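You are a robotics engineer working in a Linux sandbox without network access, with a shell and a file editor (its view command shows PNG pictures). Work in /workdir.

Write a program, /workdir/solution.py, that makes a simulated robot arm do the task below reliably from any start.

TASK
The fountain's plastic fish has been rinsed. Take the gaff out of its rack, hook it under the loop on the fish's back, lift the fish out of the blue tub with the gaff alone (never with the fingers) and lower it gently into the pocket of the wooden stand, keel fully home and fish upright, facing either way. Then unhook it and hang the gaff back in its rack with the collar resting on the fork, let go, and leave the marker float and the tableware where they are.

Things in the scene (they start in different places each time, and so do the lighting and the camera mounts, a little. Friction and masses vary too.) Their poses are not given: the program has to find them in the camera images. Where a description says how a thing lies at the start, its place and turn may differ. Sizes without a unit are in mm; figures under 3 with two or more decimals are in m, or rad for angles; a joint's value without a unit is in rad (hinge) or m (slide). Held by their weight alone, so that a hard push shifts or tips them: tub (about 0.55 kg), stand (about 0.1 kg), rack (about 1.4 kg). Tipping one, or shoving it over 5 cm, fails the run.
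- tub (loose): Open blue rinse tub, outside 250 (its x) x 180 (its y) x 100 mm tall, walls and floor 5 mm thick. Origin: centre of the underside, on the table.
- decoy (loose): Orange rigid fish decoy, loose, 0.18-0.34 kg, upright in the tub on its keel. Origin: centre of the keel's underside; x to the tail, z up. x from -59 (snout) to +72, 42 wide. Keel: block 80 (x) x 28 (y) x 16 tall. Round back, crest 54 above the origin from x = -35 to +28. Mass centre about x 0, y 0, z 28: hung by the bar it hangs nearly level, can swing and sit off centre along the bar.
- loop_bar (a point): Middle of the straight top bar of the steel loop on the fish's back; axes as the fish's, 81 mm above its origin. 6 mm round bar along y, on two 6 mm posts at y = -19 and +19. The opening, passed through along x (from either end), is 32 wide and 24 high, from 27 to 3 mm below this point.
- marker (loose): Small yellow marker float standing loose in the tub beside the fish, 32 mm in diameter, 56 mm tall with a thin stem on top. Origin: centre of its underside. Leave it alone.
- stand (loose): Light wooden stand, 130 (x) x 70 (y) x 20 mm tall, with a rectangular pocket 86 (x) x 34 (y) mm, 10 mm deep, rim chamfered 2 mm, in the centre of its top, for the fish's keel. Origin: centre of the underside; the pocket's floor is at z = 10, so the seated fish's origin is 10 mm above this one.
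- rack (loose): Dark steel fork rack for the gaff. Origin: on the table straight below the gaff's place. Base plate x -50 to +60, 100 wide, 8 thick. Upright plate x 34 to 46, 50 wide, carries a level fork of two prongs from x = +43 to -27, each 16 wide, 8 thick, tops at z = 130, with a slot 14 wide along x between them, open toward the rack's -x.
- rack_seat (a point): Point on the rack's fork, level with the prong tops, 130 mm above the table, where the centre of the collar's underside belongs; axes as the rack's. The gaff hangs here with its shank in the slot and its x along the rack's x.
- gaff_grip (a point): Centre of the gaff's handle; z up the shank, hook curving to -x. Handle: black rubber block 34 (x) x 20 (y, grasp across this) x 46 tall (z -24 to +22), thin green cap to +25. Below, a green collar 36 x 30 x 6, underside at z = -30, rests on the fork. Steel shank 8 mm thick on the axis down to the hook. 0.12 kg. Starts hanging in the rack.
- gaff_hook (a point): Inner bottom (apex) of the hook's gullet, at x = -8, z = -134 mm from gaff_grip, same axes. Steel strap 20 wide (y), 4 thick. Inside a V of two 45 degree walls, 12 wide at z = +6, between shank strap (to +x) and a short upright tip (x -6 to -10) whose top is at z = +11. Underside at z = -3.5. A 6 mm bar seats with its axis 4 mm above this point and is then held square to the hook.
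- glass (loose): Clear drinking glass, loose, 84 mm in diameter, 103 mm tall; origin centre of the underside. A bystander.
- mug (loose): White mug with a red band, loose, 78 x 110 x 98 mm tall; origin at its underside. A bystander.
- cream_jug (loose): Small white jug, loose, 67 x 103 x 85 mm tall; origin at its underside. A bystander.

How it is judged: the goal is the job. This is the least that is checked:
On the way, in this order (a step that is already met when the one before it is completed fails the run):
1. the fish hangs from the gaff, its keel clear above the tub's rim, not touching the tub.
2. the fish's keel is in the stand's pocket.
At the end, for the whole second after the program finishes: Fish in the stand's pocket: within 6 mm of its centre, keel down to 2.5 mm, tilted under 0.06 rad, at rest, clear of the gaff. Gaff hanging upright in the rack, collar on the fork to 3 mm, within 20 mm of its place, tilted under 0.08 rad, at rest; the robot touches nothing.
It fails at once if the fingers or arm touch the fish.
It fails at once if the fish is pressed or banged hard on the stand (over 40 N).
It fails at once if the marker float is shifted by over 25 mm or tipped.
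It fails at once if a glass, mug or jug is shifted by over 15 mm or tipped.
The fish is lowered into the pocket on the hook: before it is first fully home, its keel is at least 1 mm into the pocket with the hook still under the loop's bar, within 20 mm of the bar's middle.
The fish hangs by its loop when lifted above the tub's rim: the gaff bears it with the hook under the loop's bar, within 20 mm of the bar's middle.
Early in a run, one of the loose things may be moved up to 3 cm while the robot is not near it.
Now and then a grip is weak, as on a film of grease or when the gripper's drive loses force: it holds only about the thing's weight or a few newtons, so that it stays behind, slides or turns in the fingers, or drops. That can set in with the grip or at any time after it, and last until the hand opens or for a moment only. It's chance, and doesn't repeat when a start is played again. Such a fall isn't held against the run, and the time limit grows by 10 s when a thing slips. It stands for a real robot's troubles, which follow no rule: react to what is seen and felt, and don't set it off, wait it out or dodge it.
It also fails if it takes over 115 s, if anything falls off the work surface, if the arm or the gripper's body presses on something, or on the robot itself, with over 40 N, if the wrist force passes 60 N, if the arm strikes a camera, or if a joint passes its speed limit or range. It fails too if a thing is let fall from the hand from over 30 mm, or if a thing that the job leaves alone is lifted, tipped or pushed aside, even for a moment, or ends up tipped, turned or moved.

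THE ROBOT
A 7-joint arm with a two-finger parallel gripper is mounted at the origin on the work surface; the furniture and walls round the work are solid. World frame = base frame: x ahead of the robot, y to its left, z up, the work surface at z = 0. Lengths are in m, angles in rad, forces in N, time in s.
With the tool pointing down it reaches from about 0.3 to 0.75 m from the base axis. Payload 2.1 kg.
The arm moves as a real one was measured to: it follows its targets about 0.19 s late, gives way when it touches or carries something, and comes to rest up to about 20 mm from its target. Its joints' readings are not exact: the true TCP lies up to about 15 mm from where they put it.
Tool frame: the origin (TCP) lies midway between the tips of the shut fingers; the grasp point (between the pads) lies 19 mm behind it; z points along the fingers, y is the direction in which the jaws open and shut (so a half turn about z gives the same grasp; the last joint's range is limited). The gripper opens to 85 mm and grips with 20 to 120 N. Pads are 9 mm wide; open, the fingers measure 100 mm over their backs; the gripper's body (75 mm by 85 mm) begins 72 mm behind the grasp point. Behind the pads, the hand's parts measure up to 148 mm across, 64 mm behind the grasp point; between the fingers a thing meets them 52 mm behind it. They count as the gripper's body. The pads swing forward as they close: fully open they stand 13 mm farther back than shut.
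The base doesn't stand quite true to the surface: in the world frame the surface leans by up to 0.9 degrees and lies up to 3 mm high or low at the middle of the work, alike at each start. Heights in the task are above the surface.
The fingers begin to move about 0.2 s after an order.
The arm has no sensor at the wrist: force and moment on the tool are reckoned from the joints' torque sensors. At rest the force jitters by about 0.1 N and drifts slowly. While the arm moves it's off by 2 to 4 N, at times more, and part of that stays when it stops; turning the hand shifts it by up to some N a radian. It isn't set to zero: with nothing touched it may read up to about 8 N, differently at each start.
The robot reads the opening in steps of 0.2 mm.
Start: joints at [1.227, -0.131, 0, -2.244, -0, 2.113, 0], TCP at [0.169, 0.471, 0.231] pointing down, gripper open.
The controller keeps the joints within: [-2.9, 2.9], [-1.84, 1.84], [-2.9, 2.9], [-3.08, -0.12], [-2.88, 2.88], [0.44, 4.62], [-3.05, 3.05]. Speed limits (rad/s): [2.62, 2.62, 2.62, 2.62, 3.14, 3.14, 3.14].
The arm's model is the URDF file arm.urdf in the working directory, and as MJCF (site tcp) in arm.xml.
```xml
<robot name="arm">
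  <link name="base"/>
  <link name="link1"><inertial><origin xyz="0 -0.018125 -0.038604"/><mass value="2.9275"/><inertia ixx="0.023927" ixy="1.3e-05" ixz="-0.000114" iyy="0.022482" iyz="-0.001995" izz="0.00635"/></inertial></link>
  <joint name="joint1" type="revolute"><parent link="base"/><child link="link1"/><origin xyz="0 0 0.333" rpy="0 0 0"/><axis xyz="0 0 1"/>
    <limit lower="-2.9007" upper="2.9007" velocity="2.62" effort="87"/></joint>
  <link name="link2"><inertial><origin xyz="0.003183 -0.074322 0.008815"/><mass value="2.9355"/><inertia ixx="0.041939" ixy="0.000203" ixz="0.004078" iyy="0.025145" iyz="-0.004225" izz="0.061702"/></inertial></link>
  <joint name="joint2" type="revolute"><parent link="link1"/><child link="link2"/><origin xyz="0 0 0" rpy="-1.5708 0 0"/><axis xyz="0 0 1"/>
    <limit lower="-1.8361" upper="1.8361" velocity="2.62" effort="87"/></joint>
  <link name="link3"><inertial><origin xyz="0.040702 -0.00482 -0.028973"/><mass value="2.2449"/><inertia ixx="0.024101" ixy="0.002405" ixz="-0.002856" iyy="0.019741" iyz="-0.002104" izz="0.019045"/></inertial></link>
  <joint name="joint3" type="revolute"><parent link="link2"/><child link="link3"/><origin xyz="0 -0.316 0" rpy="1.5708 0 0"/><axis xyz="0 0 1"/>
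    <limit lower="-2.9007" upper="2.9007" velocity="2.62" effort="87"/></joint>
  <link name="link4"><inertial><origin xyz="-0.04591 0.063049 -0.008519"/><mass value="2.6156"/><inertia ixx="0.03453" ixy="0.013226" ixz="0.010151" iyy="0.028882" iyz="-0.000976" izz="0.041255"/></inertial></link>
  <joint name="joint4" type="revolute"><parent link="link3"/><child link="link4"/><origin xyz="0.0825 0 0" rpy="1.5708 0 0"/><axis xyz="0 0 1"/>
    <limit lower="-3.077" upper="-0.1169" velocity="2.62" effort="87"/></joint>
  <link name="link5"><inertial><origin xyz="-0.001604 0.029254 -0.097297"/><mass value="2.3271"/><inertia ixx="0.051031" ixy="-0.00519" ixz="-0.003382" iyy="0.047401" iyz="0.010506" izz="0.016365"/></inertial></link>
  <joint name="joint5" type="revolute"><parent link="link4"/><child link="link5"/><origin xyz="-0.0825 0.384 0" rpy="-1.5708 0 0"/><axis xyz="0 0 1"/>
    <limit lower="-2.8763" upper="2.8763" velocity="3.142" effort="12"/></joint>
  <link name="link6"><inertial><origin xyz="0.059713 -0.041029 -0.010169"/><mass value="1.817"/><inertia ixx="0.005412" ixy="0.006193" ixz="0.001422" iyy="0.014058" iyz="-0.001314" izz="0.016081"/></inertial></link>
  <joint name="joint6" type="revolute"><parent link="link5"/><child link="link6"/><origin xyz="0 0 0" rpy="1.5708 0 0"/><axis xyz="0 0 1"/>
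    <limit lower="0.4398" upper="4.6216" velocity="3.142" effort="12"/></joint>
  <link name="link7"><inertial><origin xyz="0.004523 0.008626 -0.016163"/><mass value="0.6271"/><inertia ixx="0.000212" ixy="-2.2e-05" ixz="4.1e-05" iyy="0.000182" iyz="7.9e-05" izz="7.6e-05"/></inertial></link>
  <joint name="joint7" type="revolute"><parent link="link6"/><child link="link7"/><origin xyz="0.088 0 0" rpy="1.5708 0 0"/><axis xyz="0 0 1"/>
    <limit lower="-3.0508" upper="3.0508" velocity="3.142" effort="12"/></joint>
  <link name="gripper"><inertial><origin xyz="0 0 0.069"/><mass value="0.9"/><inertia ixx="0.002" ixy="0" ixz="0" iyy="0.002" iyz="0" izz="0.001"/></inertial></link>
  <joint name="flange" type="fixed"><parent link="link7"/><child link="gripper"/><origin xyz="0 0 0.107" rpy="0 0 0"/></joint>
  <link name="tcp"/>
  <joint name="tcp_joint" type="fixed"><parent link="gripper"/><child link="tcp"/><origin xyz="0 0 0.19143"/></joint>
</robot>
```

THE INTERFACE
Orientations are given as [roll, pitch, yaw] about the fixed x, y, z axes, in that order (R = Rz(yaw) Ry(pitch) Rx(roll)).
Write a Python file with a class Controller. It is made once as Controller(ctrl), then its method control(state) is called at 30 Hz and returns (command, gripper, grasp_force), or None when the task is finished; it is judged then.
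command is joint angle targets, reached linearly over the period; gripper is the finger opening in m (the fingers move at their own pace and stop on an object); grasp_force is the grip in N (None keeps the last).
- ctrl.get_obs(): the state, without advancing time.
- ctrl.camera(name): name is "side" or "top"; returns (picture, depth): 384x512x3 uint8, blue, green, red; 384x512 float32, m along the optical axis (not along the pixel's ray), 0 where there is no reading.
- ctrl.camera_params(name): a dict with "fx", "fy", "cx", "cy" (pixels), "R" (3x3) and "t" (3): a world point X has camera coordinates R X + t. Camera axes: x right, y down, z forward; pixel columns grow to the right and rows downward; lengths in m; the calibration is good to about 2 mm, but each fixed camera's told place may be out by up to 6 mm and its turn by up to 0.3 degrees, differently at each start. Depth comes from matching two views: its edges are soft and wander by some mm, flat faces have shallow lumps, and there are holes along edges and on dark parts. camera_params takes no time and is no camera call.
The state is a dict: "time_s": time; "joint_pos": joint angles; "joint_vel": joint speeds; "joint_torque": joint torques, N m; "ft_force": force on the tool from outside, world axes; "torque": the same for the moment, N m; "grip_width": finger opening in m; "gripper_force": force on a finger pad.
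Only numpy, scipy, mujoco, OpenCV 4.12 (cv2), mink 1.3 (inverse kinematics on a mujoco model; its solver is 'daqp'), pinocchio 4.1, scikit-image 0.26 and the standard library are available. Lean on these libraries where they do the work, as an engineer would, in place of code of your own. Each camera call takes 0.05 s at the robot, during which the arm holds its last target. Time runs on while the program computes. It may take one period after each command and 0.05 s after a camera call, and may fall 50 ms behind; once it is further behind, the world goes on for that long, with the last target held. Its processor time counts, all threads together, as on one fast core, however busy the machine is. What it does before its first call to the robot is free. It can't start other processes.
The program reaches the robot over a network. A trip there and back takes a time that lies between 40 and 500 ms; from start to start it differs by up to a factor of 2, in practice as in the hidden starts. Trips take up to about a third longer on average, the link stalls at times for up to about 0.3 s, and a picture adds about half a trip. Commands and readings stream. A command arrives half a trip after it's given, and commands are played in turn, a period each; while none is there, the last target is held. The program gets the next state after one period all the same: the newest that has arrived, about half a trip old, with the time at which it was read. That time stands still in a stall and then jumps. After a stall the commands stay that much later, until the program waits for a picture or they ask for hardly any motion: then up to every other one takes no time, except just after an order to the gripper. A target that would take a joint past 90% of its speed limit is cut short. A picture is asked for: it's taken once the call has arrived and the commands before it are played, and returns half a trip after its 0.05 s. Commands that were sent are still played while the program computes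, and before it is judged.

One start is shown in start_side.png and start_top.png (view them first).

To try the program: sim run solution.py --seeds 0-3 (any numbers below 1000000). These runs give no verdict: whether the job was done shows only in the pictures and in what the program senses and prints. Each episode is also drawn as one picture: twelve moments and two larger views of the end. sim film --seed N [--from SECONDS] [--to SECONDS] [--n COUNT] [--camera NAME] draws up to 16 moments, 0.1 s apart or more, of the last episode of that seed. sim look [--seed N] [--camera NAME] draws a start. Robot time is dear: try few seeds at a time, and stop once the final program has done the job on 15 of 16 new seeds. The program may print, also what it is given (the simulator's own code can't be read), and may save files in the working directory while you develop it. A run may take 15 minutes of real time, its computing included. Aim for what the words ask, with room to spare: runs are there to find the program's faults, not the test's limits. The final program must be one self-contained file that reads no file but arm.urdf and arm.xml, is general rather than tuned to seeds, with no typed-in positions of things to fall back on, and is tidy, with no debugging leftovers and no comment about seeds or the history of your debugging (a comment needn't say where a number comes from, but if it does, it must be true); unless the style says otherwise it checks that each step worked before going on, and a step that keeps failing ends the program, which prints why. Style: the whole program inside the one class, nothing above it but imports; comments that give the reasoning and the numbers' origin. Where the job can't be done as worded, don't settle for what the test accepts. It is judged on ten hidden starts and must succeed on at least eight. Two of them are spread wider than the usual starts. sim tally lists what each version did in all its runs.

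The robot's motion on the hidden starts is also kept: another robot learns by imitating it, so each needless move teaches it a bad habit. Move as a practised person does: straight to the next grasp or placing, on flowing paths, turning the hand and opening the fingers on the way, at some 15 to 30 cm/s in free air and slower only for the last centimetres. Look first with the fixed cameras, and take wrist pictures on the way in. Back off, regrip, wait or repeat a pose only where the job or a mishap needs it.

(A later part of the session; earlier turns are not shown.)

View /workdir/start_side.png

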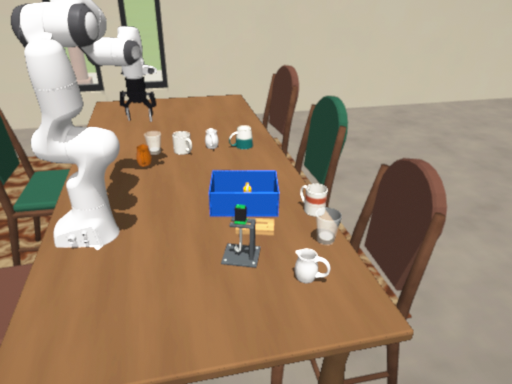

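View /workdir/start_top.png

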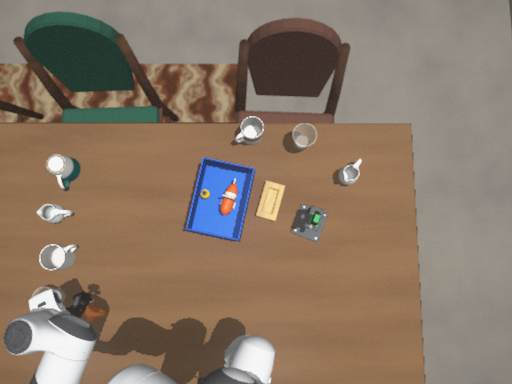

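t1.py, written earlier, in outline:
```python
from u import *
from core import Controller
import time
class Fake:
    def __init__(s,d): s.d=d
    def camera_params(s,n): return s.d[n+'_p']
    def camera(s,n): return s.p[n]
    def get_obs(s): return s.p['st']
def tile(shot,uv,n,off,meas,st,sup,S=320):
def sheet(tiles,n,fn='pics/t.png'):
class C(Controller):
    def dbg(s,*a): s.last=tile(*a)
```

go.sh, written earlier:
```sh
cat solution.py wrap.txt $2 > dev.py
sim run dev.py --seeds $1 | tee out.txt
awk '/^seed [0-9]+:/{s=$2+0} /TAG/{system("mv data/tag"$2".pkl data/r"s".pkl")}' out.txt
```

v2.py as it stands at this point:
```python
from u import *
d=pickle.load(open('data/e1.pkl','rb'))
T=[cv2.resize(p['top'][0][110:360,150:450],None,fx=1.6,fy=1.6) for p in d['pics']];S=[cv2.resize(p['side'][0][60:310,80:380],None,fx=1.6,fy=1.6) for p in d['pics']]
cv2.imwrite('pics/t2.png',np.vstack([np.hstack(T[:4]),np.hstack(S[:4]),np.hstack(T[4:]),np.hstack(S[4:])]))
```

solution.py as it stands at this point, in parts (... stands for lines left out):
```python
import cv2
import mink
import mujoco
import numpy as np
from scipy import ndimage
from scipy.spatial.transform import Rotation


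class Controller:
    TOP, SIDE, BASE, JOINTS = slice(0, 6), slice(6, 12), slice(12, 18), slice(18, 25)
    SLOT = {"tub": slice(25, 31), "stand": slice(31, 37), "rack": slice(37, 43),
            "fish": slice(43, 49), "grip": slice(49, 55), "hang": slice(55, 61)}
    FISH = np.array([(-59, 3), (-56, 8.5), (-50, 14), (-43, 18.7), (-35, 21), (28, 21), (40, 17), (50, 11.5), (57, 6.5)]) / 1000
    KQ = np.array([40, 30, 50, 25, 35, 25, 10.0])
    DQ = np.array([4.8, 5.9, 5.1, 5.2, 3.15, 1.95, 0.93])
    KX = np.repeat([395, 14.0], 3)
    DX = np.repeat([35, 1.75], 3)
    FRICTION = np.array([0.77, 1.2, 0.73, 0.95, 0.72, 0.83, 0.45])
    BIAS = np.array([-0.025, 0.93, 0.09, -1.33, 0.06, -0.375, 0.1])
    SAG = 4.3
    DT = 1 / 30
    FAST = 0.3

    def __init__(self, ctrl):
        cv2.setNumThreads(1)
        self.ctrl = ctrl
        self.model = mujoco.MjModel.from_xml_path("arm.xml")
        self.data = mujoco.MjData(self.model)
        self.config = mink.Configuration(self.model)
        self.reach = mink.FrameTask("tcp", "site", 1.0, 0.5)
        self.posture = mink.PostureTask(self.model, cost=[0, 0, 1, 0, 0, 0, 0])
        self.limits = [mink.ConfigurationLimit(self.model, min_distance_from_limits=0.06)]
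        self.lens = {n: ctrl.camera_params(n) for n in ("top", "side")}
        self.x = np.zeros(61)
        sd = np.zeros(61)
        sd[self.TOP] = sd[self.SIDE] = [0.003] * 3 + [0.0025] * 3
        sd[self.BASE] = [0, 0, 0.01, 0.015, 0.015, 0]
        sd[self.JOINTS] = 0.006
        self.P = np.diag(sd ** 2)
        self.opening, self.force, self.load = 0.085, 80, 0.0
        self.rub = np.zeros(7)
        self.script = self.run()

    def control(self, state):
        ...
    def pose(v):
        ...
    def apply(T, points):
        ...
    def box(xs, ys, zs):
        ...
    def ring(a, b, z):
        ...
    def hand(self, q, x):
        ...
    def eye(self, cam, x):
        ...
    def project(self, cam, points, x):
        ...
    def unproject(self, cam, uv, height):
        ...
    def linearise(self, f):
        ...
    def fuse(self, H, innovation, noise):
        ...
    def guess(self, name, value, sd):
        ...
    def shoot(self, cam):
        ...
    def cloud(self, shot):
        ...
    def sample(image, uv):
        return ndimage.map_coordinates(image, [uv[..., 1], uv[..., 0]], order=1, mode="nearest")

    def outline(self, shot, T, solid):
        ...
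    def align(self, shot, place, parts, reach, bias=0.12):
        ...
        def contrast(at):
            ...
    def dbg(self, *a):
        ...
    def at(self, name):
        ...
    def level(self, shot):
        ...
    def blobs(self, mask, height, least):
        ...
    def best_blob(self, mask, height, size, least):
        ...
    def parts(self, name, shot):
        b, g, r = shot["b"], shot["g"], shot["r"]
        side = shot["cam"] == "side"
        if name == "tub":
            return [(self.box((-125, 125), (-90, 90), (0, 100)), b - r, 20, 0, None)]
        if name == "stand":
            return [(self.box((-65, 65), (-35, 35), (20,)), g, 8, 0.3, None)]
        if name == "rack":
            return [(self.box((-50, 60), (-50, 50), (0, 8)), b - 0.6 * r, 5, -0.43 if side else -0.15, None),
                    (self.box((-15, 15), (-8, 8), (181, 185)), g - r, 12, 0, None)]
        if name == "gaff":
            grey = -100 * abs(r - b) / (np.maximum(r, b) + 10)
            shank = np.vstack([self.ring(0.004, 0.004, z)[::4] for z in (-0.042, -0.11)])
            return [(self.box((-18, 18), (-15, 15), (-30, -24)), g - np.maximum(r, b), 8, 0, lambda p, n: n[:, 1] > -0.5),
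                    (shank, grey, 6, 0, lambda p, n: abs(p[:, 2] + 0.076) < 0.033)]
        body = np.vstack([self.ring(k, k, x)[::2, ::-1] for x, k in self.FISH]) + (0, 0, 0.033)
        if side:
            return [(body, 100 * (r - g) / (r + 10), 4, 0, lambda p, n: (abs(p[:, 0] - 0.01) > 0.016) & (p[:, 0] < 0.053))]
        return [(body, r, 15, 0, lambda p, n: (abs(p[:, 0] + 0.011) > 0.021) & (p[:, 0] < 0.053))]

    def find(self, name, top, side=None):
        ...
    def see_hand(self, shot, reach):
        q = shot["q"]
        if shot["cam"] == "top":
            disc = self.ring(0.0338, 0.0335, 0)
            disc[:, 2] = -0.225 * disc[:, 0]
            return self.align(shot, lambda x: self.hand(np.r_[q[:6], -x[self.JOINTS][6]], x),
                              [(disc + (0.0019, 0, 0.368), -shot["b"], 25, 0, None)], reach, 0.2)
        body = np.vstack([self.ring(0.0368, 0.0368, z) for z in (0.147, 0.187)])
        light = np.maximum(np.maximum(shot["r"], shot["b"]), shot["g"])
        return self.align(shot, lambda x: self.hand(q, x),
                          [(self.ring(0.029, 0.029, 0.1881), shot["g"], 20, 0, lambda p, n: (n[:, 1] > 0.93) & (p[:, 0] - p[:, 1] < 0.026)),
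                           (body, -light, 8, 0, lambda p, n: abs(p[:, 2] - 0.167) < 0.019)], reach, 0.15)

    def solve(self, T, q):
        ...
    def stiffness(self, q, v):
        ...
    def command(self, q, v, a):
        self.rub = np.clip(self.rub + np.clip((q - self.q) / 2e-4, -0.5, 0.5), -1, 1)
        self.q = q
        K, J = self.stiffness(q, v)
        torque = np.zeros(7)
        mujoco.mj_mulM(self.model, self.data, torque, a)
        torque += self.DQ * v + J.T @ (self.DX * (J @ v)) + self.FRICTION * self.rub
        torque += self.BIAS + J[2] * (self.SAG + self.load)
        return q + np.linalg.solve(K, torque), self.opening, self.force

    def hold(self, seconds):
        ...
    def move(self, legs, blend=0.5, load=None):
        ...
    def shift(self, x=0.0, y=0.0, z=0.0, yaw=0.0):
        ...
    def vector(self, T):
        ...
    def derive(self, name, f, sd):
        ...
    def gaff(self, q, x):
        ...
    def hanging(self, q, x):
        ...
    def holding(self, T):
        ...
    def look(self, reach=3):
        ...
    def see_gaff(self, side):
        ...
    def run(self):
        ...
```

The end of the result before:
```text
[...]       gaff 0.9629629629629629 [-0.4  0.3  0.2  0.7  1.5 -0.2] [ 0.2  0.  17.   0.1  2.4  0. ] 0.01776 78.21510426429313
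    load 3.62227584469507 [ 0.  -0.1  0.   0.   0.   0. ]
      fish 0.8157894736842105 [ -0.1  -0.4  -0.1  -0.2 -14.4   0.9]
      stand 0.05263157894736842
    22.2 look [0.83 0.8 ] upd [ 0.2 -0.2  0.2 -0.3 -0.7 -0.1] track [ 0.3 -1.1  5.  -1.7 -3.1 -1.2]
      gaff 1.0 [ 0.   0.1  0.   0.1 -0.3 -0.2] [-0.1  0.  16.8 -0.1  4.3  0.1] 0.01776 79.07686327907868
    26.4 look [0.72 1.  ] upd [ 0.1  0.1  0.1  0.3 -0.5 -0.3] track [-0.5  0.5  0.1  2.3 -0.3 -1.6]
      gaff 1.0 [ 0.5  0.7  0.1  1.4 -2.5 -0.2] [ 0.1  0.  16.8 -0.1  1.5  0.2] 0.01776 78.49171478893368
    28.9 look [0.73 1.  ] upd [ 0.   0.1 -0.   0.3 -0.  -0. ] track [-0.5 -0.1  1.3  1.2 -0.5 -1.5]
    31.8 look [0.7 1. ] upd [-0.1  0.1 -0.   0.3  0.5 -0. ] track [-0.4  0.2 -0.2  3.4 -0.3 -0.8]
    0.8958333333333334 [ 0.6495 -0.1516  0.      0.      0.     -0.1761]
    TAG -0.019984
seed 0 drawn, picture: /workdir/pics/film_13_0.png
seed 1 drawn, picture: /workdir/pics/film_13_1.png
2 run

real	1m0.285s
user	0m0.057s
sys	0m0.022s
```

```bash
cd /workdir; cat > rp.py <<'E'
from t1 import *
import sys,solution
def run(seed,cls=solution.Controller):
    d=pickle.load(open(f'data/r{seed}.pkl','rb'));ev=list(d['ev'])
    class F:
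        def camera_params(s,n): return d[n+'_p']
        def camera(s,n):
            while not(ev[0][0]=='cam' and ev[0][1]==n): ev.pop(0)
            return ev.pop(0)[2]
        def get_obs(s): return ev.pop(0)[1]
    class C(cls):
        def dbg(s,*a): tiles.append(tile(*a))
    c=C(F())
    try:
      while ev:
        if ev[0][0]=='step': st=ev.pop(0)[1]
        if c.control(st) is None: break
    except IndexError: pass
    return c
def shots(seed):
    d=pickle.load(open(f'data/r{seed}.pkl','rb'));ev=d['ev']
    return d,[(e[1],e[2],ev[i+1][1]) for i,e in enumerate(ev) if e[0]=='cam']
if __name__=='__main__':
    t2=[]
    for s in sys.argv[1:]:
        d,sh=shots(s)
        for n,(im,dep),st in sh[2:]:
            if n=='side':
                x,R=fk(st['joint_pos']);t=crop(im,proj(x+R[:,2]*.08,d['side_p']).astype(int),50,5);cv2.putText(t,'%s %.1f'%(s,st['time_s']),(5,20),0,.7,(255,0,255),2);t2.append(t)
    sheet(t2,4,'pics/t2.png')
E
python rp.py 0 1
```

View /workdir/pics/t2.png

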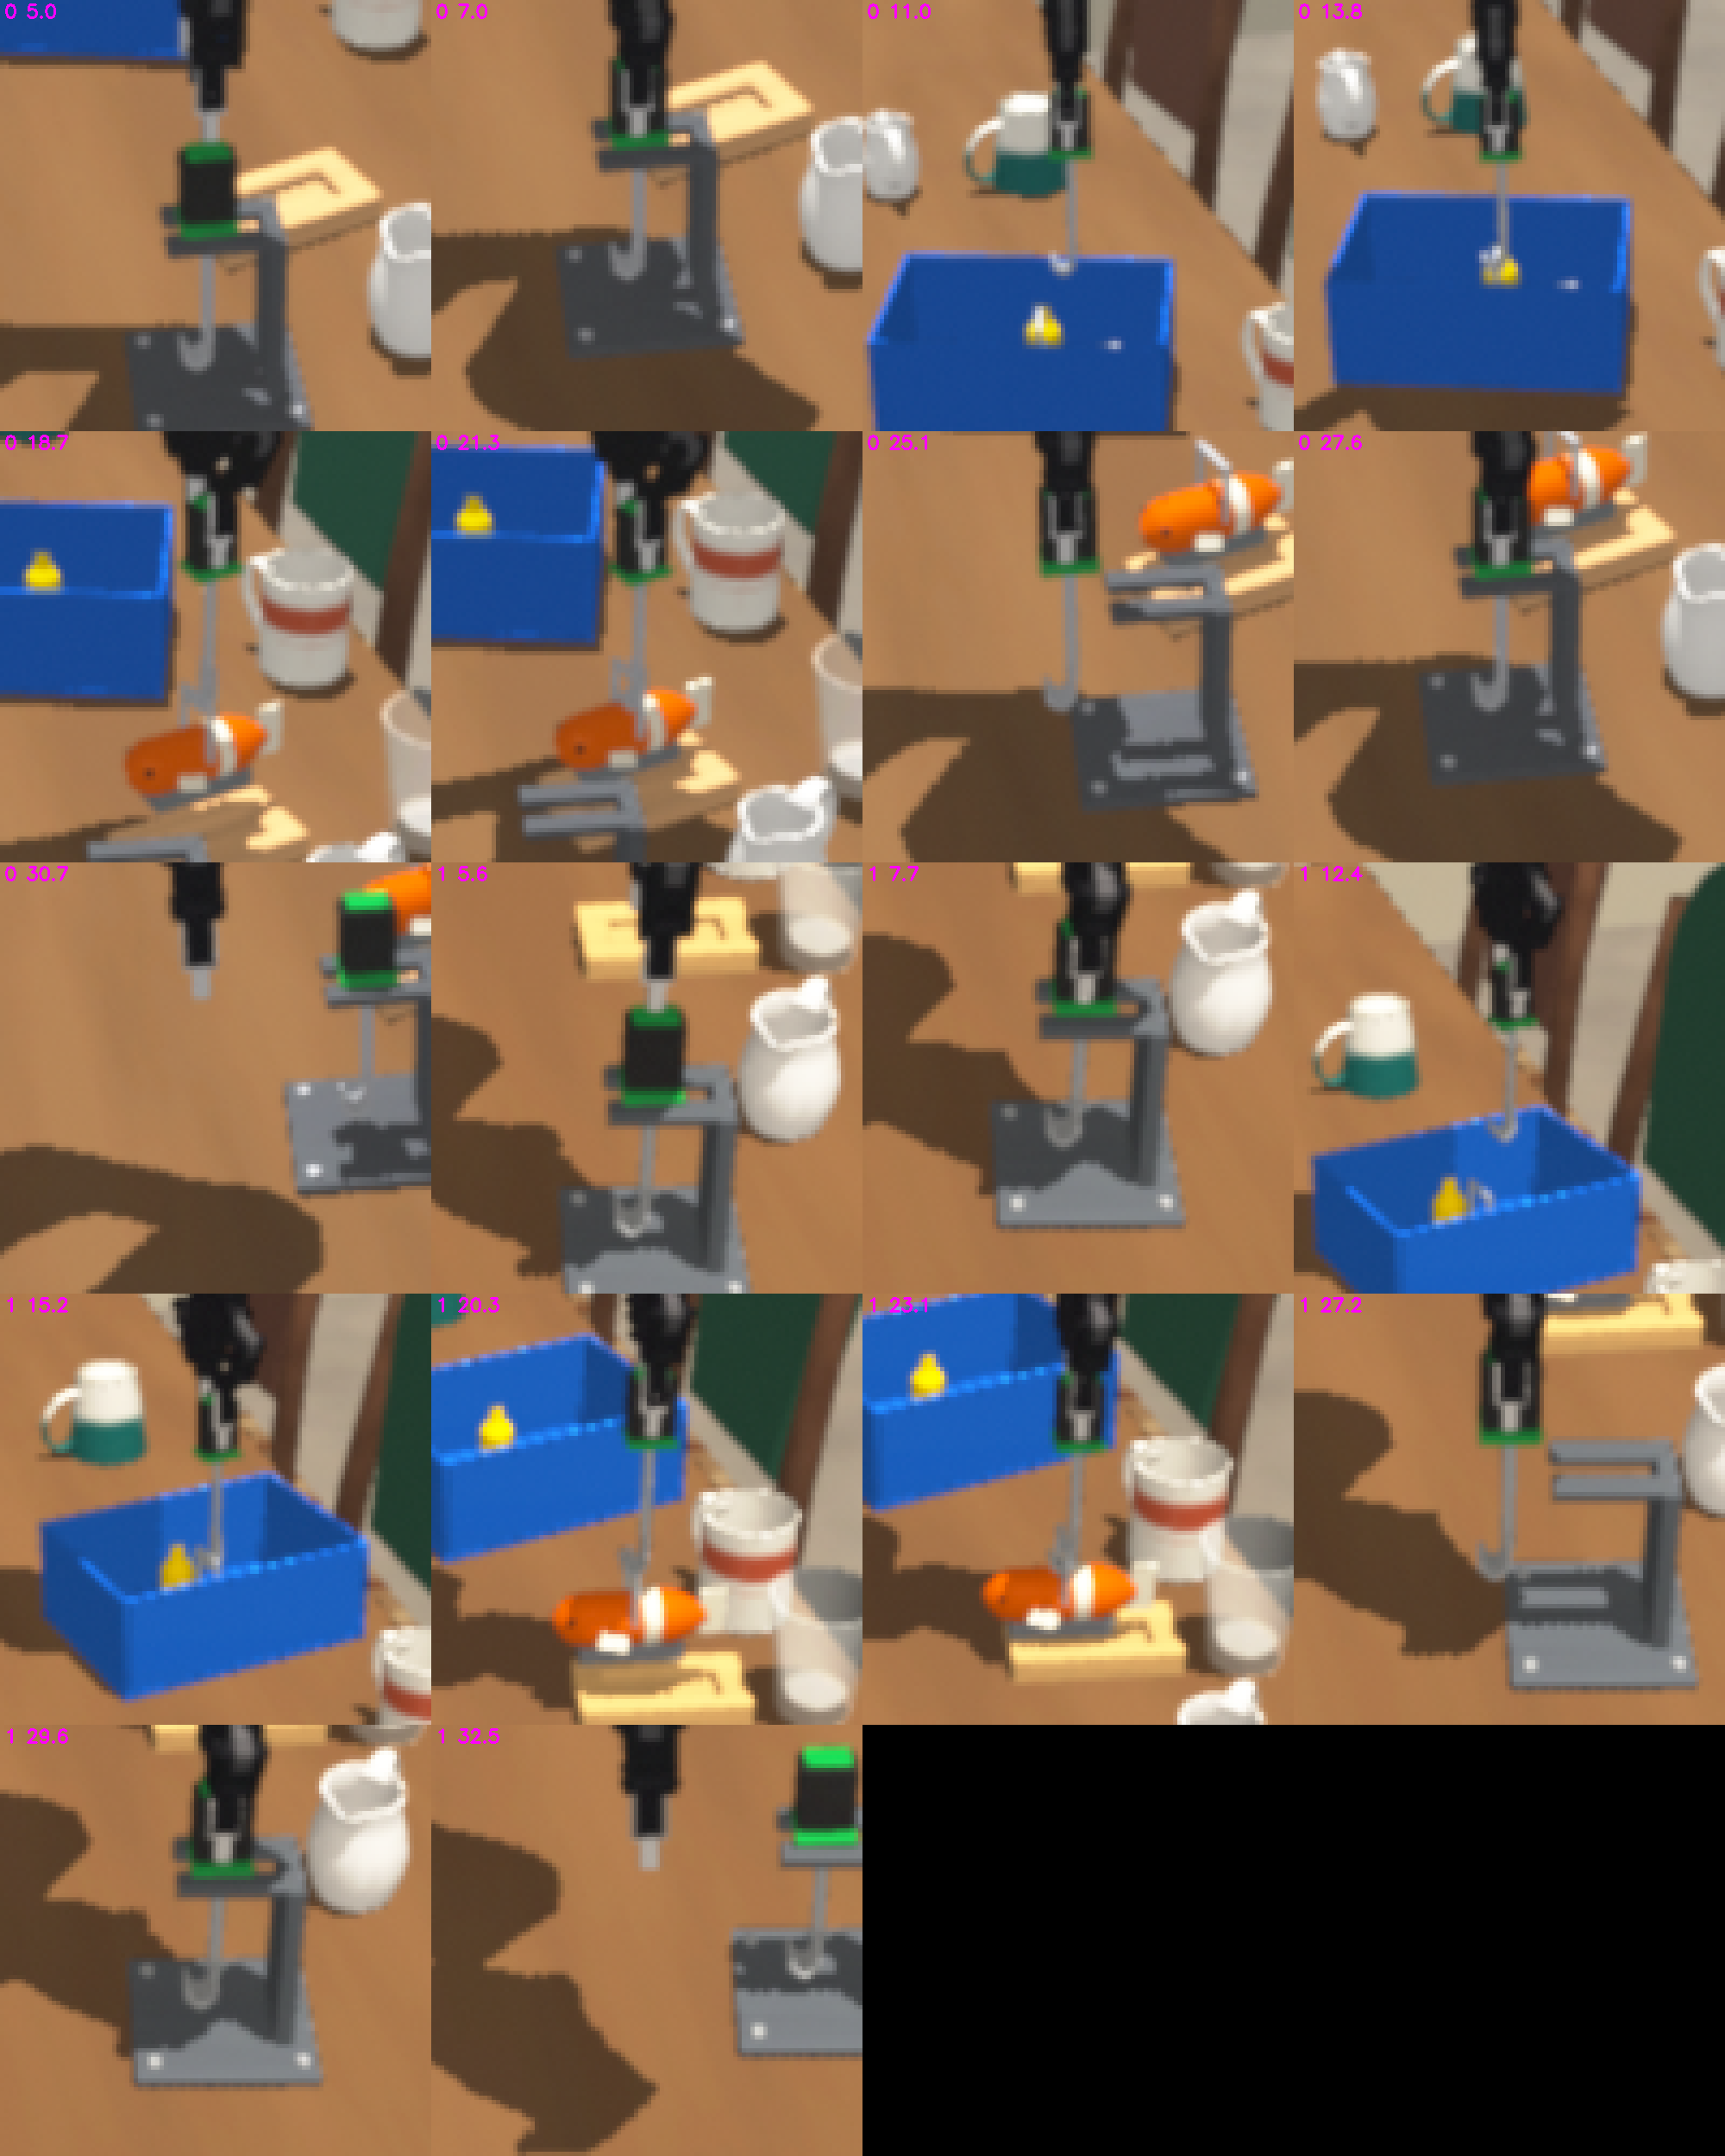

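```bash
cd /workdir; python - <<'E'
s=open('solution.py').read()
s=s.replace('"hang": slice(55, 61)}','"hang": slice(55, 61), "gaff": slice(61, 67)}').replace('np.zeros(61)','np.zeros(67)')
s=s.replace('''        return ndimage.map_coordinates(image, [uv[..., 1], uv[..., 0]], order=1, mode="nearest")''','''        grid = uv.reshape(len(uv), -1, 2).astype(np.float32)
        return cv2.remap(image, grid, None, cv2.INTER_LINEAR, borderMode=cv2.BORDER_REPLICATE).reshape(uv.shape[:-1])''')
a=s.index('    def align');b=s.index('    def dbg')
s=s[:a]+'''    def edges(self, shot, T, parts):
        groups = []
        for solid, image, grow, keep in parts:
            p, n = self.outline(shot, T, solid)
            uv, z = self.project(shot["cam"], self.apply(T, p), self.x)
            seen = (self.sample(shot["near"], uv.round()) > z - 0.045) & (keep(p, n) if keep else True)
            if seen.sum() >= 4:
                groups.append((p[seen], n[seen], np.full(seen.sum(), grow), image))
        return groups if sum(len(g[0]) for g in groups) >= 10 else []

    def contrast(self, groups, uv):
        rows = np.split(uv, np.cumsum([len(g[0]) for g in groups])[:-1])
        return np.vstack([self.sample(image, at - n[:, None] / 2) - self.sample(image, at + n[:, None] / 2)
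                          for at, (_, n, _, image) in zip(rows, groups)]).clip(0)

    def align(self, shot, place, parts, reach=1, bias=0.15, accept=0.5):
        cam = shot["cam"]
        groups = self.edges(shot, place(self.x), parts)
        if not groups:
            return np.nan
        points, normals, grow = (np.concatenate([g[i] for g in groups]) for i in range(3))
        uv, J = self.linearise(lambda x: self.project(cam, self.apply(place(x), points), x)[0])
        uv += normals * grow[:, None]
        H = np.einsum("ni,nij->nj", normals, J)
        shifts = np.mgrid[-reach:reach + 1, -reach:reach + 1].reshape(2, -1).T
        offset = normals @ shifts[np.tanh(self.contrast(groups, uv[:, None] + shifts) / 3).sum(0).argmax()]
        s = np.linspace(-3, 3, 25)
        for spread in (1.0, 0.6, 0.4):
            c = self.contrast(groups, uv[:, None] + (offset[:, None] + s)[..., None] * normals[:, None])
            peak = (c * np.exp(-s ** 2 / 5)).argmax(1)
            c *= abs(s - s[peak, None]) <= 1.5
            strength = c.max(1)
            w = (c - strength[:, None] / 2).clip(0) + 1e-9
            error = w @ s / w.sum(1)
            weight = (strength > 1) / (1 + (error / spread) ** 2) ** 2 + 1e-6
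            measured = offset + error
            x, P = self.fuse(H, measured, np.diag(0.3 ** 2 / weight) + bias ** 2 * (normals @ normals.T + 1))
            offset = H @ (x - self.x)
        agree = (strength > 1) & (abs(measured - offset) < 0.7)
        part = np.repeat(np.arange(len(groups)), [len(g[0]) for g in groups])
        support = np.mean(np.bincount(part, agree) / np.bincount(part))
        self.dbg(shot, uv, normals, offset, measured, strength, support)
        if support > accept:
            self.x, self.P = x, P
        return support

    def relocate(self, shot, slot, place, parts, spans, accept=0.7):
        T = place(self.x)
        groups = self.edges(shot, T, parts)
        if not groups:
            return False
        points = np.vstack([g[0] for g in groups])
        share = np.concatenate([np.full(len(g[0]), 1 / len(g[0])) for g in groups])
        steps = np.array([0.0025] * 3 + [0.04] * 3)
        axes = [step * np.arange(-round(span / step), round(span / step) + 1) for span, step in zip(spans, steps)]
        moves, turns = (np.stack(np.meshgrid(*a), -1).reshape(-1, 3) for a in (axes[:3], axes[3:]))
        tried = []
        for turn in turns:
            p = self.apply(T, self.apply(self.pose([0, 0, 0, *turn]), points)[:, None] + moves)
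            score = share @ np.tanh(self.contrast(groups, self.project(shot["cam"], p, self.x)[0]) / 3)
            tried.append((score.max(), *moves[score.argmax()], *turn))
        before = self.x.copy(), self.P.copy()
        s = self.SLOT[slot]
        self.x[s] = self.vector(self.where(slot) @ self.pose(max(tried)[1:]))
        self.P[s, s] += np.diag((3 * steps * np.sign(spans)) ** 2)
        if self.align(shot, place, parts, accept=accept) > accept:
            return True
        self.x, self.P = before
        return False

    def where(self, name):
        return self.at(name)(self.x)

'''+s[b:]
for o,n in [('b - r, 20,','(b - r) / 20,'),('g, 8, 0.3','g / 8, 0.3'),('b - 0.6 * r, 5,','(b - 0.6 * r) / 5,'),('g - r, 12,','(g - r) / 12,'),('g - np.maximum(r, b), 8,','(g - np.maximum(r, b)) / 8,'),('grey, 6,','grey / 6,'),('100 * (r - g) / (r + 10), 4,','25 * (r - g) / (r + 10),'),('body, r, 15,','body, r / 15,'),('-shot["b"], 25,','-shot["b"] / 25,'),('shot["g"], 20,','shot["g"] / 20,'),('-light, 8,','-light / 8,')]:
    assert o in s,o; s=s.replace(o,n)
s=s.replace("        return ok\n","        return ok > 0.5\n").replace("reach, 0.2)","reach, 0.2, 0.4)")
s=s.replace("        self.rub = np.zeros(7)\n","        self.rub = np.zeros(7)\n        self.held = self.seated = False\n        self.weight = 2.55\n")
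s=s.replace('''        self.q = q
        K, J''','''        self.q = q
        if self.held and self.state["grip_width"] < 0.012:
            self.held = False
            raise self.Dropped("the gaff slipped out of the fingers")
        K, J''')
s=s.replace('    def __init__','''    class Failed(Exception):
        pass

    class Dropped(Exception):
        pass

    def __init__''')
s=s[:s.index('    def look')]+'''    def look(self, *cameras):
        yield from self.hold(0.07)
        self.P[self.JOINTS, self.JOINTS] += 0.0004 ** 2 * np.eye(7)
        shots = []
        a = self.hand(self.q, self.x)  #D
        for cam in cameras:
            shots.append(self.shoot(cam))
            s = self.see_hand(shots[-1], 4)
        b = self.hand(self.q, self.x)  #D
        print("%.1f look" % self.state["time_s"], np.round(s, 2), "upd", (self.vector(np.linalg.inv(a) @ b) * 1e3).round(1)[:3], "track", (self.lag(shots[-1]["q"]) * 1e3).round(1), self.state["grip_width"], round(self.state["gripper_force"]))  #D
        return shots

    def lag(self, q):
        return (self.hand(q, self.x) - self.hand(self.q, self.x))[:3, 3]

    def recheck(self, name, *shots):
        moved = False
        for shot in shots:
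            args = self.at(name), self.parts(name, shot)
            if moved:
                self.align(shot, *args)
                continue
            support = self.align(shot, *args, accept=1)
            if support > 0.7:
                return
            before = self.where(name)
            moved = self.relocate(shot, name, *args, (0.04, 0.04, 0, 0, 0, 0.12), max(0.6, support + 0.2))
            print("  recheck", name, shot["cam"], round(support, 2), moved, (self.vector(np.linalg.inv(before) @ self.where(name)) * 1e3).round(1))  #D

    def slipped(self, side):
        s, before = self.SLOT["grip"], self.where("grip")
        args = lambda x: self.gaff(side["q"], x), self.parts("gaff", side)
        self.P[s, s] += np.diag([2e-4, 0, 2e-4, 0, 0.003, 0]) ** 2
        support = self.align(side, *args, bias=0.2, accept=0.75)
        if not support > 0.75:
            self.relocate(side, "grip", *args, (0.015, 0, 0.04, 0, 0.4, 0), max(0.6, support + 0.1))
        print("  gaff", round(support, 2), (self.x[s] * 1e3).round(1))  #D
        return np.linalg.norm((self.where("grip") - before) @ (0, 0, -0.134, 1)) > 0.003

    def survey(self):
        top, side = self.shoot("top"), self.shoot("side")
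        self.level(top)
        self.level(side)
        for name in ("tub", "stand", "rack", "fish"):
            if not self.find(name, top, side):
                raise self.Failed(f"the {name} cannot be found")
            if name != "fish":
                self.align(side, self.at(name), self.parts(name, side), 7 if name == "tub" else 4)
        self.see_hand(top, 10)
        self.see_hand(side, 6)

    def gaff_move(self, legs, blend=0.5, load=None):
        if load:
            T, below, above = load
            load = self.holding(T)[2, 3] + np.array([-0.002, 0.002]), (below, above)
        yield from self.move([(self.holding(T), speed) for T, speed in legs], blend, load)

    def approach_gaff(self):
        self.opening = 0.055
        yield from self.move([(self.where("rack") @ self.shift(z=0.21), self.FAST)], 0.7)
        top, side = yield from self.look("top", "side")
        self.recheck("rack", side)
        self.derive("gaff", lambda x: self.vector(self.at("rack")(x) @ self.shift(z=0.16)), [3e-4, 3e-4, 3e-4, 0.002, 0.002, 0.005])

    def take_gaff(self):
        S = self.shift
        grasp = self.where("gaff") @ S(z=-0.017)
        above = np.linalg.solve(grasp, self.hand(self.q, self.x))[2, 3]
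        yield from self.move([(grasp @ S(z=min(above, 0.05)), 0.12), (grasp, 0.12)])
        self.opening = 0.0
        yield from self.hold(0.35)
        top, = yield from self.look("top")
        if not self.seated:
            self.recheck("tub", top)
            self.recheck("fish", top)
        for _ in range(45):
            yield from self.hold(self.DT)
            if self.state["grip_width"] < 0.022:
                break
        if not 0.012 < self.state["grip_width"] < 0.022:
            print("The fingers missed the handle.")
            return False
        q = self.state["joint_pos"]
        self.derive("grip", lambda x: self.vector(np.linalg.solve(self.hand(q, x), self.at("gaff")(x))) * [1, 0, 1, 0, 1, 0], [5e-4, 2e-4, 7e-4, 0.002, 0.005, 0.002])
        self.held, self.load = True, 1.2
        yield from self.gaff_move([(self.where("gaff") @ S(z=0.016), 0.08)], 0.35)
        side, = yield from self.look("side")
        if self.slipped(side):
            print("The gaff did not come up with the fingers.")
            yield from self.set_down_gaff()
            return False
        return True

    def hook_fish(self, way):
        S = self.shift
        yield from self.gaff_move(way + [(self.facing("fish") @ S(0.032, z=0.265), self.FAST)])
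        top, side = yield from self.look("top", "side")
        self.recheck("stand", top, side)
        self.recheck("rack", top, side)
        if self.slipped(side):
            return False
        F = self.facing("fish")
        return (yield from self.take_weight([(F @ S(0.032, z=0.1963), 0.11), (F @ S(0.009, z=0.1963), 0.04)]))

    def facing(self, name):
        T = self.where(name)
        return T if T[:3, 0] @ self.where("rack")[:3, 0] > 0 else T @ self.shift(yaw=np.pi)

    def take_weight(self, way):
        S, F = self.shift, self.facing("fish")
        self.turn = np.linalg.solve(F, self.where("fish"))
        touch = F @ S(0.008, z=0.211)
        yield from self.gaff_move(way + [(touch @ S(z=0.012), 0.04)], 0.4, (touch, 1.2, 1.2 + self.weight))
        side, = yield from self.look("side")
        q = side["q"]
        self.derive("hang", lambda x: self.vector(np.linalg.solve(self.gaff(q, x), self.at("fish")(x) @ S(z=0.081))) * [0, 1, 0, 0, 0, 0], [3e-4, 1e-3, 3e-4, 0.003, 0.04, 0.005])
        if not self.slipped(side) and self.weigh(q):
            return True
        print("The fish did not come up.")
        yield from self.gaff_move([(F @ S(0.008, z=0.1963), 0.04)] + self.unhook(F @ S(0.008)), 0.4, (touch, 1.2, self.load))
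        return False

    def unhook(self, G):
        S = self.shift
        return [(G @ S(0.024, z=0.1963), 0.05), (G @ S(0.026, z=0.235), 0.15), (G @ S(0.024, z=0.28), 0.25)]

    def weigh(self, q):
        K, J = self.stiffness(self.q, 0)
        give = np.linalg.solve(K, J[2])
        extra = J[2] @ (self.q - q) / (J[2] @ give)
        self.load, self.q = self.load + extra, self.q - give * extra
        print("  weight", round(self.load - 1.2, 2))  #D
        if self.load - 1.2 < 1.0:
            return False
        self.weight = self.load - 1.2
        return True

    def seat_fish(self):
        S = self.shift
        here, stand = self.gaff(self.q, self.x), self.facing("stand")
        yield from self.gaff_move([(here @ S(z=0.352 - here[2, 3]), 0.2), (stand @ S(0.008, z=0.352), 0.25), (stand @ S(0.008, z=0.252), 0.18)], 0.9)
        top, side = yield from self.look("top", "side")
        self.slipped(side)
        if not self.weigh(side["q"]):
            raise self.Failed("the fish came off the hook")
        s = self.align(side, lambda x: self.hanging(side["q"], x) @ self.turn, self.parts("fish", side), 2, 0.2)
        print("  fish", round(s, 2), (self.x[self.SLOT["hang"]] * 1e3).round(1))  #D
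        keel = (S(-0.008, 0, -0.130) @ self.where("hang") @ S(z=-0.081))[:3, 3]
        stand = self.facing("stand")
        G = stand @ S(0.008, -keel[1])
        yield from self.gaff_move([(stand @ S(-keel[0], -keel[1], 0.24), 0.05), (stand @ S(-keel[0], -keel[1], 0.227), 0.025), (G @ S(z=0.221), 0.025), (G @ S(z=0.2063), 0.04)], 0.4, (G @ S(z=0.221), 1.2, self.load))
        side, = yield from self.look("side")
        self.slipped(side)
        flip = np.linalg.solve(self.where("stand"), self.facing("stand")) @ self.turn
        self.derive("fish", lambda x: self.vector(self.at("stand")(x) @ S(z=0.01) @ flip), [0.002, 0.001, 0, 0, 0, 0.02])
        support = self.align(side, self.at("fish"), self.parts("fish", side), 1, 0.2)
        off = np.linalg.solve(self.where("stand"), self.where("fish"))[:3, 3]
        print("  SEATED", round(support, 2), (off * 1e3).round(1))  #D
        self.seated = self.lag(side["q"])[2] < 0.003 and not support < 0.5 and abs(off[:2]).max() < 0.005
        return self.unhook(G)

    def return_gaff(self, way):
        S, rack = self.shift, self.where("rack")
        yield from self.gaff_move(way + [(rack @ S(-0.07, z=0.29), self.FAST), (rack @ S(-0.05, z=0.185), 0.22)])
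        side, = yield from self.look("side")
        self.slipped(side)
        yield from self.set_down_gaff([(self.where("rack") @ S(-0.042, z=0.18), 0.08), (self.where("rack") @ S(z=0.17), 0.08)])

    def set_down_gaff(self, way=()):
        seat = self.where("rack") @ self.shift(z=0.16)
        yield from self.gaff_move([*way, (seat @ self.shift(z=-0.001), 0.035)], 0.4, (seat, 0, 1.2))

    def let_go(self):
        S = self.shift
        self.held, self.load, self.opening = False, 0.0, 0.055
        for _ in range(45):
            yield from self.hold(self.DT)
            if self.state["grip_width"] > 0.024:
                break
        yield from self.move([(self.where("rack") @ S(z=0.21), 0.18)], 0.4)
        side, = yield from self.look("side")
        self.derive("gaff", lambda x: self.vector(self.at("rack")(x) @ S(z=0.16)), [0.01, 0.002, 3e-4, 0.002, 0.01, 0.005])
        support = self.align(side, self.at("gaff"), self.parts("gaff", side), 8)
        print("  HUNG", round(support, 2), (self.vector(np.linalg.solve(self.where("rack"), self.where("gaff"))) * 1e3).round(1))  #D
        return support > 0.5

    def run(self):
        S = self.shift
        self.q = self.state["joint_pos"].copy()
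        try:
            self.survey()
            yield from self.approach_gaff()
            for _ in range(4):
                if (yield from self.take_gaff()):
                    rack, way = self.where("rack"), []
                    if (yield from self.hook_fish([(rack @ S(-0.045, z=0.19), 0.12), (rack @ S(-0.06, z=0.305), 0.25)])):
                        way = yield from self.seat_fish()
                    yield from self.return_gaff(way)
                hung = yield from self.let_go()
                if self.seated:
                    print("Done", hung)
                    return
        except (self.Failed, self.Dropped) as why:
            print("Stopped:", why, self.state["time_s"])
            yield from self.hold(1)  #D
            yield from self.move([(self.hand(self.q, self.x) @ S(z=.05), .2), (S(.25, -.4, .35), .3)])  #D
            yield from self.look("top", "side")  #D
'''
s=s.replace('''-0.43 if side else -0.15, None),
                    (self.box((-15, 15), (-8, 8), (181, 185)), (g - r) / 12, 0, None)]''','''-0.43 if side else -0.15, None),
                    (self.box((-15, 15), (-8, 8), (181, 185)), (g - r) / 12, 0, None)][:1 if self.held else 2]''')
open('solution.py','w').write(s)
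E
time bash go.sh 0-5
```

```text
seed 0: ran (29.12 s, 0.23 s of it while the program computed)
  peaks (forces smoothed over 0.04 s; joint_speed as a share of its limit): {'wrist_N': 5.2, 'joint_speed': 0.35}
  printed:
    4.4 look 1.0 upd [-0.5  1.2 -2. ] track [-0.5  0.1 -0.4] 0.05496 0
    6.5 look 0.77 upd [-0.1  0.2 -0.1] track [-0.2 -0.2  0.2] 0.05496 0
    7.4 look 0.9 upd [-0.2  0.  -0.1] track [-0.3  0.2  0. ] 0.01776 78
      gaff 0.82 [ 0.5  0.  17.3 -0.  -3.5 -0. ]
    10.9 look 1.0 upd [-0.  -0.1  0.1] track [-0.2  0.   0. ] 0.01776 78
      recheck stand top 0.26 True [ -0.5 -17.2   0.    0.    0.    0.7]
      gaff 0.94 [ 0.4  0.  17.1 -0.  -3.5  0. ]
    14.1 look 1.0 upd [ 0.1 -0.  -0.2] track [-0.1 -0.3  0.3] 0.01776 78
      gaff 1.0 [ 0.2  0.  17.4 -0.1 -3.4 -0. ]
      weight 2.4
    17.9 look 1.0 upd [ 0.   0.2 -0.2] track [-0.3  0.  -0.1] 0.01776 78
      gaff 0.97 [ 0.5  0.  17.7  0.1 -3.  -0. ]
      weight 2.43
      fish 0.85 [ -0.    0.4   0.    0.  -26.    0.9]
    20.4 look 1.0 upd [-0.1  0.  -0.2] track [-0.6  0.3 -0. ] 0.01776 79
      gaff 1.0 [ 0.6  0.  18.   0.2 -1.5  0.1]
      SEATED 0.88 [ 0.5  0.6 10. ]
    23.7 look 1.0 upd [0.1 0.1 0.1] track [-0.   0.5 -0.5] 0.01776 79
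      gaff 1.0 [ 0.9  0.  18.1  0.2 -2.6  0.2]
    27.2 look 1.0 upd [-0.2  0.  -0.2] track [-0.4  0.5 -0.8] 0.05496 0
      HUNG 0.87 [  0.4   0.6 160.    0.   -0.1   0.3]
    Done True
    TAG -0.014474
seed 1: ran (30.66 s, 0.2 s of it while the program computed)
  peaks (forces smoothed over 0.04 s; joint_speed as a share of its limit): {'wrist_N': 4.76, 'joint_speed': 0.41}
  printed:
    4.8 look 1.0 upd [-1.9 -2.3  0.8] track [-0.8  0.3  0.2] 0.05496 0
    7.0 look 0.69 upd [ 0.   0.1 -0. ] track [-0.7 -0.9  0.7] 0.05496 0
    8.2 look 0.95 upd [0.1 0.1 0.1] track [-0.8 -0.9 -0.3] 0.01776 78
      gaff 0.83 [ 0.2  0.  16.8  0.1  3.2  0. ]
    12.2 look 1.0 upd [-0.2  0.4 -0.5] track [-0.8  0.2  0.5] 0.01776 78
      recheck stand top 0.02 True [24.5 -5.8  0.   0.   0.   0.5]
      gaff 0.97 [ 0.   0.  16.9  0.   2.7  0.1]
    15.4 look 1.0 upd [ 0.3 -0.2 -0.1] track [-0.2  0.3 -0.1] 0.01776 78
      gaff 1.0 [-0.3  0.  17.   0.1  5.5  0.1]
      weight 2.62
    19.4 look 0.92 upd [-0.4  0.  -0.1] track [-0.1 -0.2  0.5] 0.01776 78
      gaff 0.86 [-0.2  0.  17.1  0.1  6.7  0.1]
      weight 2.4
      fish 0.82 [ -0.1  -0.8  -0.   -0.1 -28.7   0.8]
    21.9 look 0.95 upd [-0.  0.  0.] track [-0.5 -0.1  0.5] 0.01776 78
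      gaff 0.94 [-0.3  0.  17.2 -0.1  6.1  0.2]
      SEATED 0.79 [-0.2 -0.2 10. ]
    25.5 look 1.0 upd [0.2 0.2 0.1] track [-0.3  0.6  0.2] 0.01776 79
      gaff 1.0 [-0.2  0.  17.3 -0.   0.6  0.3]
    28.8 look 1.0 upd [ 0. -0. -0.] track [-0.4  0.1  0. ] 0.05496 0
      HUNG 0.83 [ -0.5   0.5 160.    0.6  -5.3   0.5]
    Done True
    TAG -0.019984
seed 2: ran (28.92 s, 0.17 s of it while the program computed)
  peaks (forces smoothed over 0.04 s; joint_speed as a share of its limit): {'wrist_N': 5.25, 'joint_speed': 0.35}
  printed:
    4.2 look 1.0 upd [-1.1  2.5 -0.7] track [-0.3  0.  -0.6] 0.05496 0
    6.3 look 0.83 upd [-0.4  0.7 -0.2] track [ 0.4 -1.4  0.2] 0.05496 0
    7.3 look 1.0 upd [-0.2  0.2  0. ] track [-0.5 -0.1 -0. ] 0.01776 78
      gaff 0.92 [-0.2  0.  18.4  0.   0.8  0. ]
    10.8 look 1.0 upd [ 0.4 -0.3  0.3] track [-0.3 -0.2 -0. ] 0.01776 78
      recheck stand top 0.02 True [13.4 11.1  0.   0.   0.   1.5]
      gaff 0.72 [-0.3  0.  18.4  0.   1.6  0. ]
    14.0 look 1.0 upd [0.  0.  0.2] track [-0.3 -0.4  0. ] 0.01776 78
      gaff 0.97 [-0.5  0.  18.3 -0.   2.8  0. ]
      weight 2.54
    17.9 look 1.0 upd [-0.5 -0.1 -0.1] track [-0.  -0.5 -0.1] 0.01776 78
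      gaff 0.94 [-0.4  0.  18.4  0.   1.5  0. ]
      weight 2.6
      fish 0.79 [  0.    1.5   0.1   0.2 -17.2  -0.1]
    20.4 look 1.0 upd [-0.2  0.1 -0.1] track [-0.4 -0.3  0.1] 0.01776 79
      gaff 1.0 [-0.   0.  18.7  0.1 -0.8  0. ]
      SEATED 0.61 [ 1.9  0.5 10. ]
    23.9 look 1.0 upd [0.2 0.2 0.1] track [-0.   0.4 -0.8] 0.01776 79
      gaff 1.0 [ 0.1  0.  18.8  0.1 -1.2  0.1]
    27.1 look 1.0 upd [-0.1  0.1 -0.1] track [-0.3  0.3  0.1] 0.05496 0
      HUNG 0.86 [  0.5   0.7 160.   -0.    0.3   0.5]
    Done True
    TAG -0.008632
seed 3: ran (28.29 s, 0.17 s of it while the program computed)
  peaks (forces smoothed over 0.04 s; joint_speed as a share of its limit): {'wrist_N': 4.23, 'joint_speed': 0.31}
  printed:
    4.2 look 0.96 upd [0.6 2.3 1.2] track [-0.7  0.3 -0.2] 0.05496 0
    6.3 look 0.86 upd [ 0.2  0.4 -0.1] track [-0.5 -0.2  0.3] 0.05136 0
    7.3 look 0.75 upd [-0.   0.1  0.1] track [-0.5  0.2  0.1] 0.01776 78
      gaff 0.83 [ 0.1  0.  16.6  0.2  5.7 -0. ]
    10.7 look 0.9 upd [-0.2  0.2 -0.3] track [ 0.   0.3 -0.2] 0.01776 78
      recheck stand top 0.0 True [ 18.7 -12.4   0.    0.    0.   -0.8]
      gaff 0.97 [ 0.9  0.  16.8  0.3  2.8 -0. ]
    13.8 look 1.0 upd [ 0.3 -0.1 -0. ] track [-0.   0.2  1.6] 0.01776 78
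      gaff 0.97 [ 0.7  0.  16.9  0.3  2.9 -0. ]
      weight 1.75
    17.5 look 1.0 upd [-0.2 -0.1 -0.3] track [-0.4  0.1 -0.3] 0.01776 78
      gaff 1.0 [ 0.8  0.  17.   0.3  3.  -0. ]
      weight 1.88
      fish 0.95 [-0.1 -0.1 -0.1 -0.1 -8.2  0.9]
    20.1 look 1.0 upd [ 0.1 -0.   0.1] track [-0.5  0.3  0.3] 0.01776 79
      gaff 1.0 [ 0.6  0.  16.9  0.2  5.4  0.1]
      SEATED 0.78 [-0.2 -0.  10. ]
    23.5 look 1.0 upd [0.  0.1 0.2] track [-0.4  0.7 -0.4] 0.01776 79
      gaff 0.94 [ 0.7  0.  17.1  0.2  5.   0.1]
    26.6 look 1.0 upd [ 0.1 -0.   0.1] track [-0.6  0.4  0. ] 0.05496 0
      HUNG 0.92 [ -0.4   0.5 160.    0.4   4.   -0.1]
    Done True
    TAG -0.019156
seed 4: ran (28.92 s, 0.33 s of it while the program computed)
  peaks (forces smoothed over 0.04 s; joint_speed as a share of its limit): {'wrist_N': 6.05, 'joint_speed': 0.41}
  printed:
    4.2 look 1.0 upd [-0.1 -1.4  0.2] track [-0.2  0.1 -0.8] 0.05496 0
    6.4 look 0.92 upd [-0.   0.2 -0. ] track [ 0.1 -0.3 -0.3] 0.05016 0
    7.3 look 1.0 upd [-0.2 -0.1 -0.1] track [-0.1 -0.1  0.1] 0.01776 78
      gaff 0.92 [ 2.   0.  18.1  0.  -6.1  0. ]
    10.9 look 1.0 upd [-0.   0.1 -0.7] track [-0.2 -0.  -0.1] 0.01776 78
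      recheck stand top 0.02 True [ 12.8 -15.3   0.    0.    0.   -1.2]
      gaff 0.77 [ 2.5  0.  18.1  0.1 -8.2  0. ]
    13.9 look 1.0 upd [-0.  -0.   0.1] track [-0.  -0.   1.1] 0.01776 78
      gaff 1.0 [ 2.4  0.  18.2  0.1 -8.2 -0. ]
      weight 1.99
    17.9 look 1.0 upd [-0.   0.2 -1. ] track [-0.7  0.  -0. ] 0.01776 78
      gaff 0.69 [ 2.8  0.  18.5  0.1 -9.6 -0. ]
      weight 2.01
      fish 0.76 [ -0.    1.9   0.1   0.3 -11.6   0.3]
    20.4 look 1.0 upd [ 0.  -0.1  0. ] track [ 0.5 -2.3  1.5] 0.01776 78
      gaff 0.72 [  3.2   0.   18.7   0.1 -11.2   0.1]
      SEATED 0.62 [ 2.5 -0.6 10. ]
    24.1 look 1.0 upd [0.2 0.1 0.1] track [ 0.1  0.1 -1.1] 0.01776 78
      gaff 0.96 [  3.8   0.   18.8   0.2 -12.2   0. ]
    27.2 look 1.0 upd [-0.1  0.  -0.1] track [-0.1  0.4  0.2] 0.05496 0
      HUNG 0.86 [  1.4   0.1 160.   -0.5   3.6  -0.5]
    Done True
    TAG -0.017334
seed 5: ran (58.28 s, 0.22 s of it while the program computed)
  peaks (forces smoothed over 0.04 s; joint_speed as a share of its limit): {'wrist_N': 16.09, 'joint_speed': 0.34}
  printed:
    4.6 look 1.0 upd [-0.9  0.9 -0.6] track [-0.7  0.4 -0.4] 0.05496 0
    6.9 look 0.73 upd [ 0.   0.4 -0.1] track [-0.3 -0.5  0.2] 0.05496 0
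    7.9 look 1.0 upd [-0.   0.1  0.3] track [-0.5 -0.1 -0.3] 0.01776 78
      gaff 0.85 [-1.   0.  17.2  0.2  8.  -0. ]
    11.6 look 0.95 upd [ 0.4  0.  -0.5] track [-0.5 -0.1  0.3] 0.01776 78
      recheck stand top 0.09 True [-20.2  20.5   0.    0.    0.    0.1]
      gaff 1.0 [-1.   0.  17.1  0.2  6.1  0. ]
    14.8 look 1.0 upd [ 0. -0.  0.] track [ 0.1 -0.1  1.6] 0.01776 78
      gaff 1.0 [-1.1  0.  17.3  0.2  5.8  0. ]
      weight 1.78
    18.7 look 1.0 upd [ 0.3 -0.   0.4] track [ 0.3  0.3 -1.2] 0.01776 78
      gaff 1.0 [-1.1  0.  17.3  0.3  5.5  0. ]
      weight 2.43
      fish 0.62 [-0.   2.3  0.1  0.4  7.7  0.7]
    21.4 look 1.0 upd [0.2 0.  0.3] track [-0.1  0.3 -1.1] 0.01776 78
      gaff 1.0 [-0.6  0.  17.7  0.2  3.4  0.2]
      SEATED 0.44 [ 0.  0. 10.]
    24.5 look 1.0 upd [-0.1 -0.  -0.2] track [-0.2  0.9 -0.4] 0.01776 79
      gaff 1.0 [-0.6  0.  17.8  0.2  3.5  0.2]
    27.7 look 1.0 upd [-0.2  0.  -0.3] track [-0.7  0.6 -0.6] 0.05496 0
      HUNG 0.92 [  0.2   1.5 160.    0.1   0.7   0.1]
    29.8 look 0.77 upd [ 0.   0.1 -0. ] track [-0.4  0.2  0.1] 0.05496 0
      recheck fish top 0.53 True [  5.7  -1.9   0.    0.    0.  -69. ]
    30.9 look 0.96 upd [0. 0. 0.] track [-0.7  0.3 -0.3] 0.01776 78
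      gaff 0.88 [ 0.4  0.  17.1  0.1  5.  -0. ]
    33.5 look 1.0 upd [ 0.2 -0.2  0.4] track [-0.7  0.6  0.2] 0.01776 78
      recheck stand top nan False [0. 0. 0. 0. 0. 0.]
      gaff 0.98 [ 0.3  0.  17.3  0.   5.1  0. ]
    36.7 look 1.0 upd [0. 0. 0.] track [0.  0.5 1.5] 0.01776 78
      gaff 0.86 [ 0.4  0.  17.3  0.   4.9  0. ]
      weight 1.64
    39.3 look 1.0 upd [0.  0.  0.1] track [ 0.3  0.5 -1.5] 0.01776 78
      gaff 1.0 [ 0.3  0.  17.2  0.   5.5  0. ]
      weight 2.44
      fish 0.36 [ 0.  -0.6  0.   0.   0.   0. ]
    42.1 look 1.0 upd [0.  0.  0.2] track [ 2.1 -0.4  3.7] 0.01776 79
      gaff 1.0 [ 0.4  0.  17.2  0.   5.5  0. ]
      SEATED 0.29 [ 0.  0. 10.]
    45.2 look 0.96 upd [ 0.1 -0.   0. ] track [ 0.4 -1.5 14.2] 0.01776 79
      gaff 1.0 [ 0.2  0.  17.3 -0.   7.4  0.1]
    48.4 look 1.0 upd [-0.1 -0.1 -0.1] track [ 0.8  2.6 -0.4] 0.05496 0
      HUNG 0.22 [  0.   0. 160.   0.   0.  -0.]
    50.4 look 0.7 upd [ 0.  0. -0.] track [ 0.5  2.4 -0.3] 0.05496 0
      recheck fish top 0.23 True [10.8 24.4  0.   0.   0.   4.5]
    The fingers missed the handle.
    52.3 look 1.0 upd [-0.2  0.1 -0.3] track [ 0.1  1.5 -0.1] 0.05496 0
      HUNG 0.22 [  0.   0. 160.   0.   0.   0.]
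    54.0 look 0.78 upd [ 0.1  0.1 -0.1] track [-0.2  1.4 -0.2] 0.05496 0
    The fingers missed the handle.
    56.4 look 1.0 upd [-0.2  0.  -0.1] track [-1.2 -0.4 -0.2] 0.05496 0
      HUNG 0.22 [  0.   0. 160.   0.   0.   0.]
    TAG -0.018053
seed 0 drawn, picture: /workdir/pics/film_19_0.png
seed 1 drawn, picture: /workdir/pics/film_19_1.png
seed 2 drawn, picture: /workdir/pics/film_19_2.png
seed 3 drawn, picture: /workdir/pics/film_19_3.png
seed 4 drawn, picture: /workdir/pics/film_19_4.png
seed 5 drawn, picture: /workdir/pics/film_19_5.png
6 run

real	2m42.235s
user	0m0.078s
sys	0m0.034s
```

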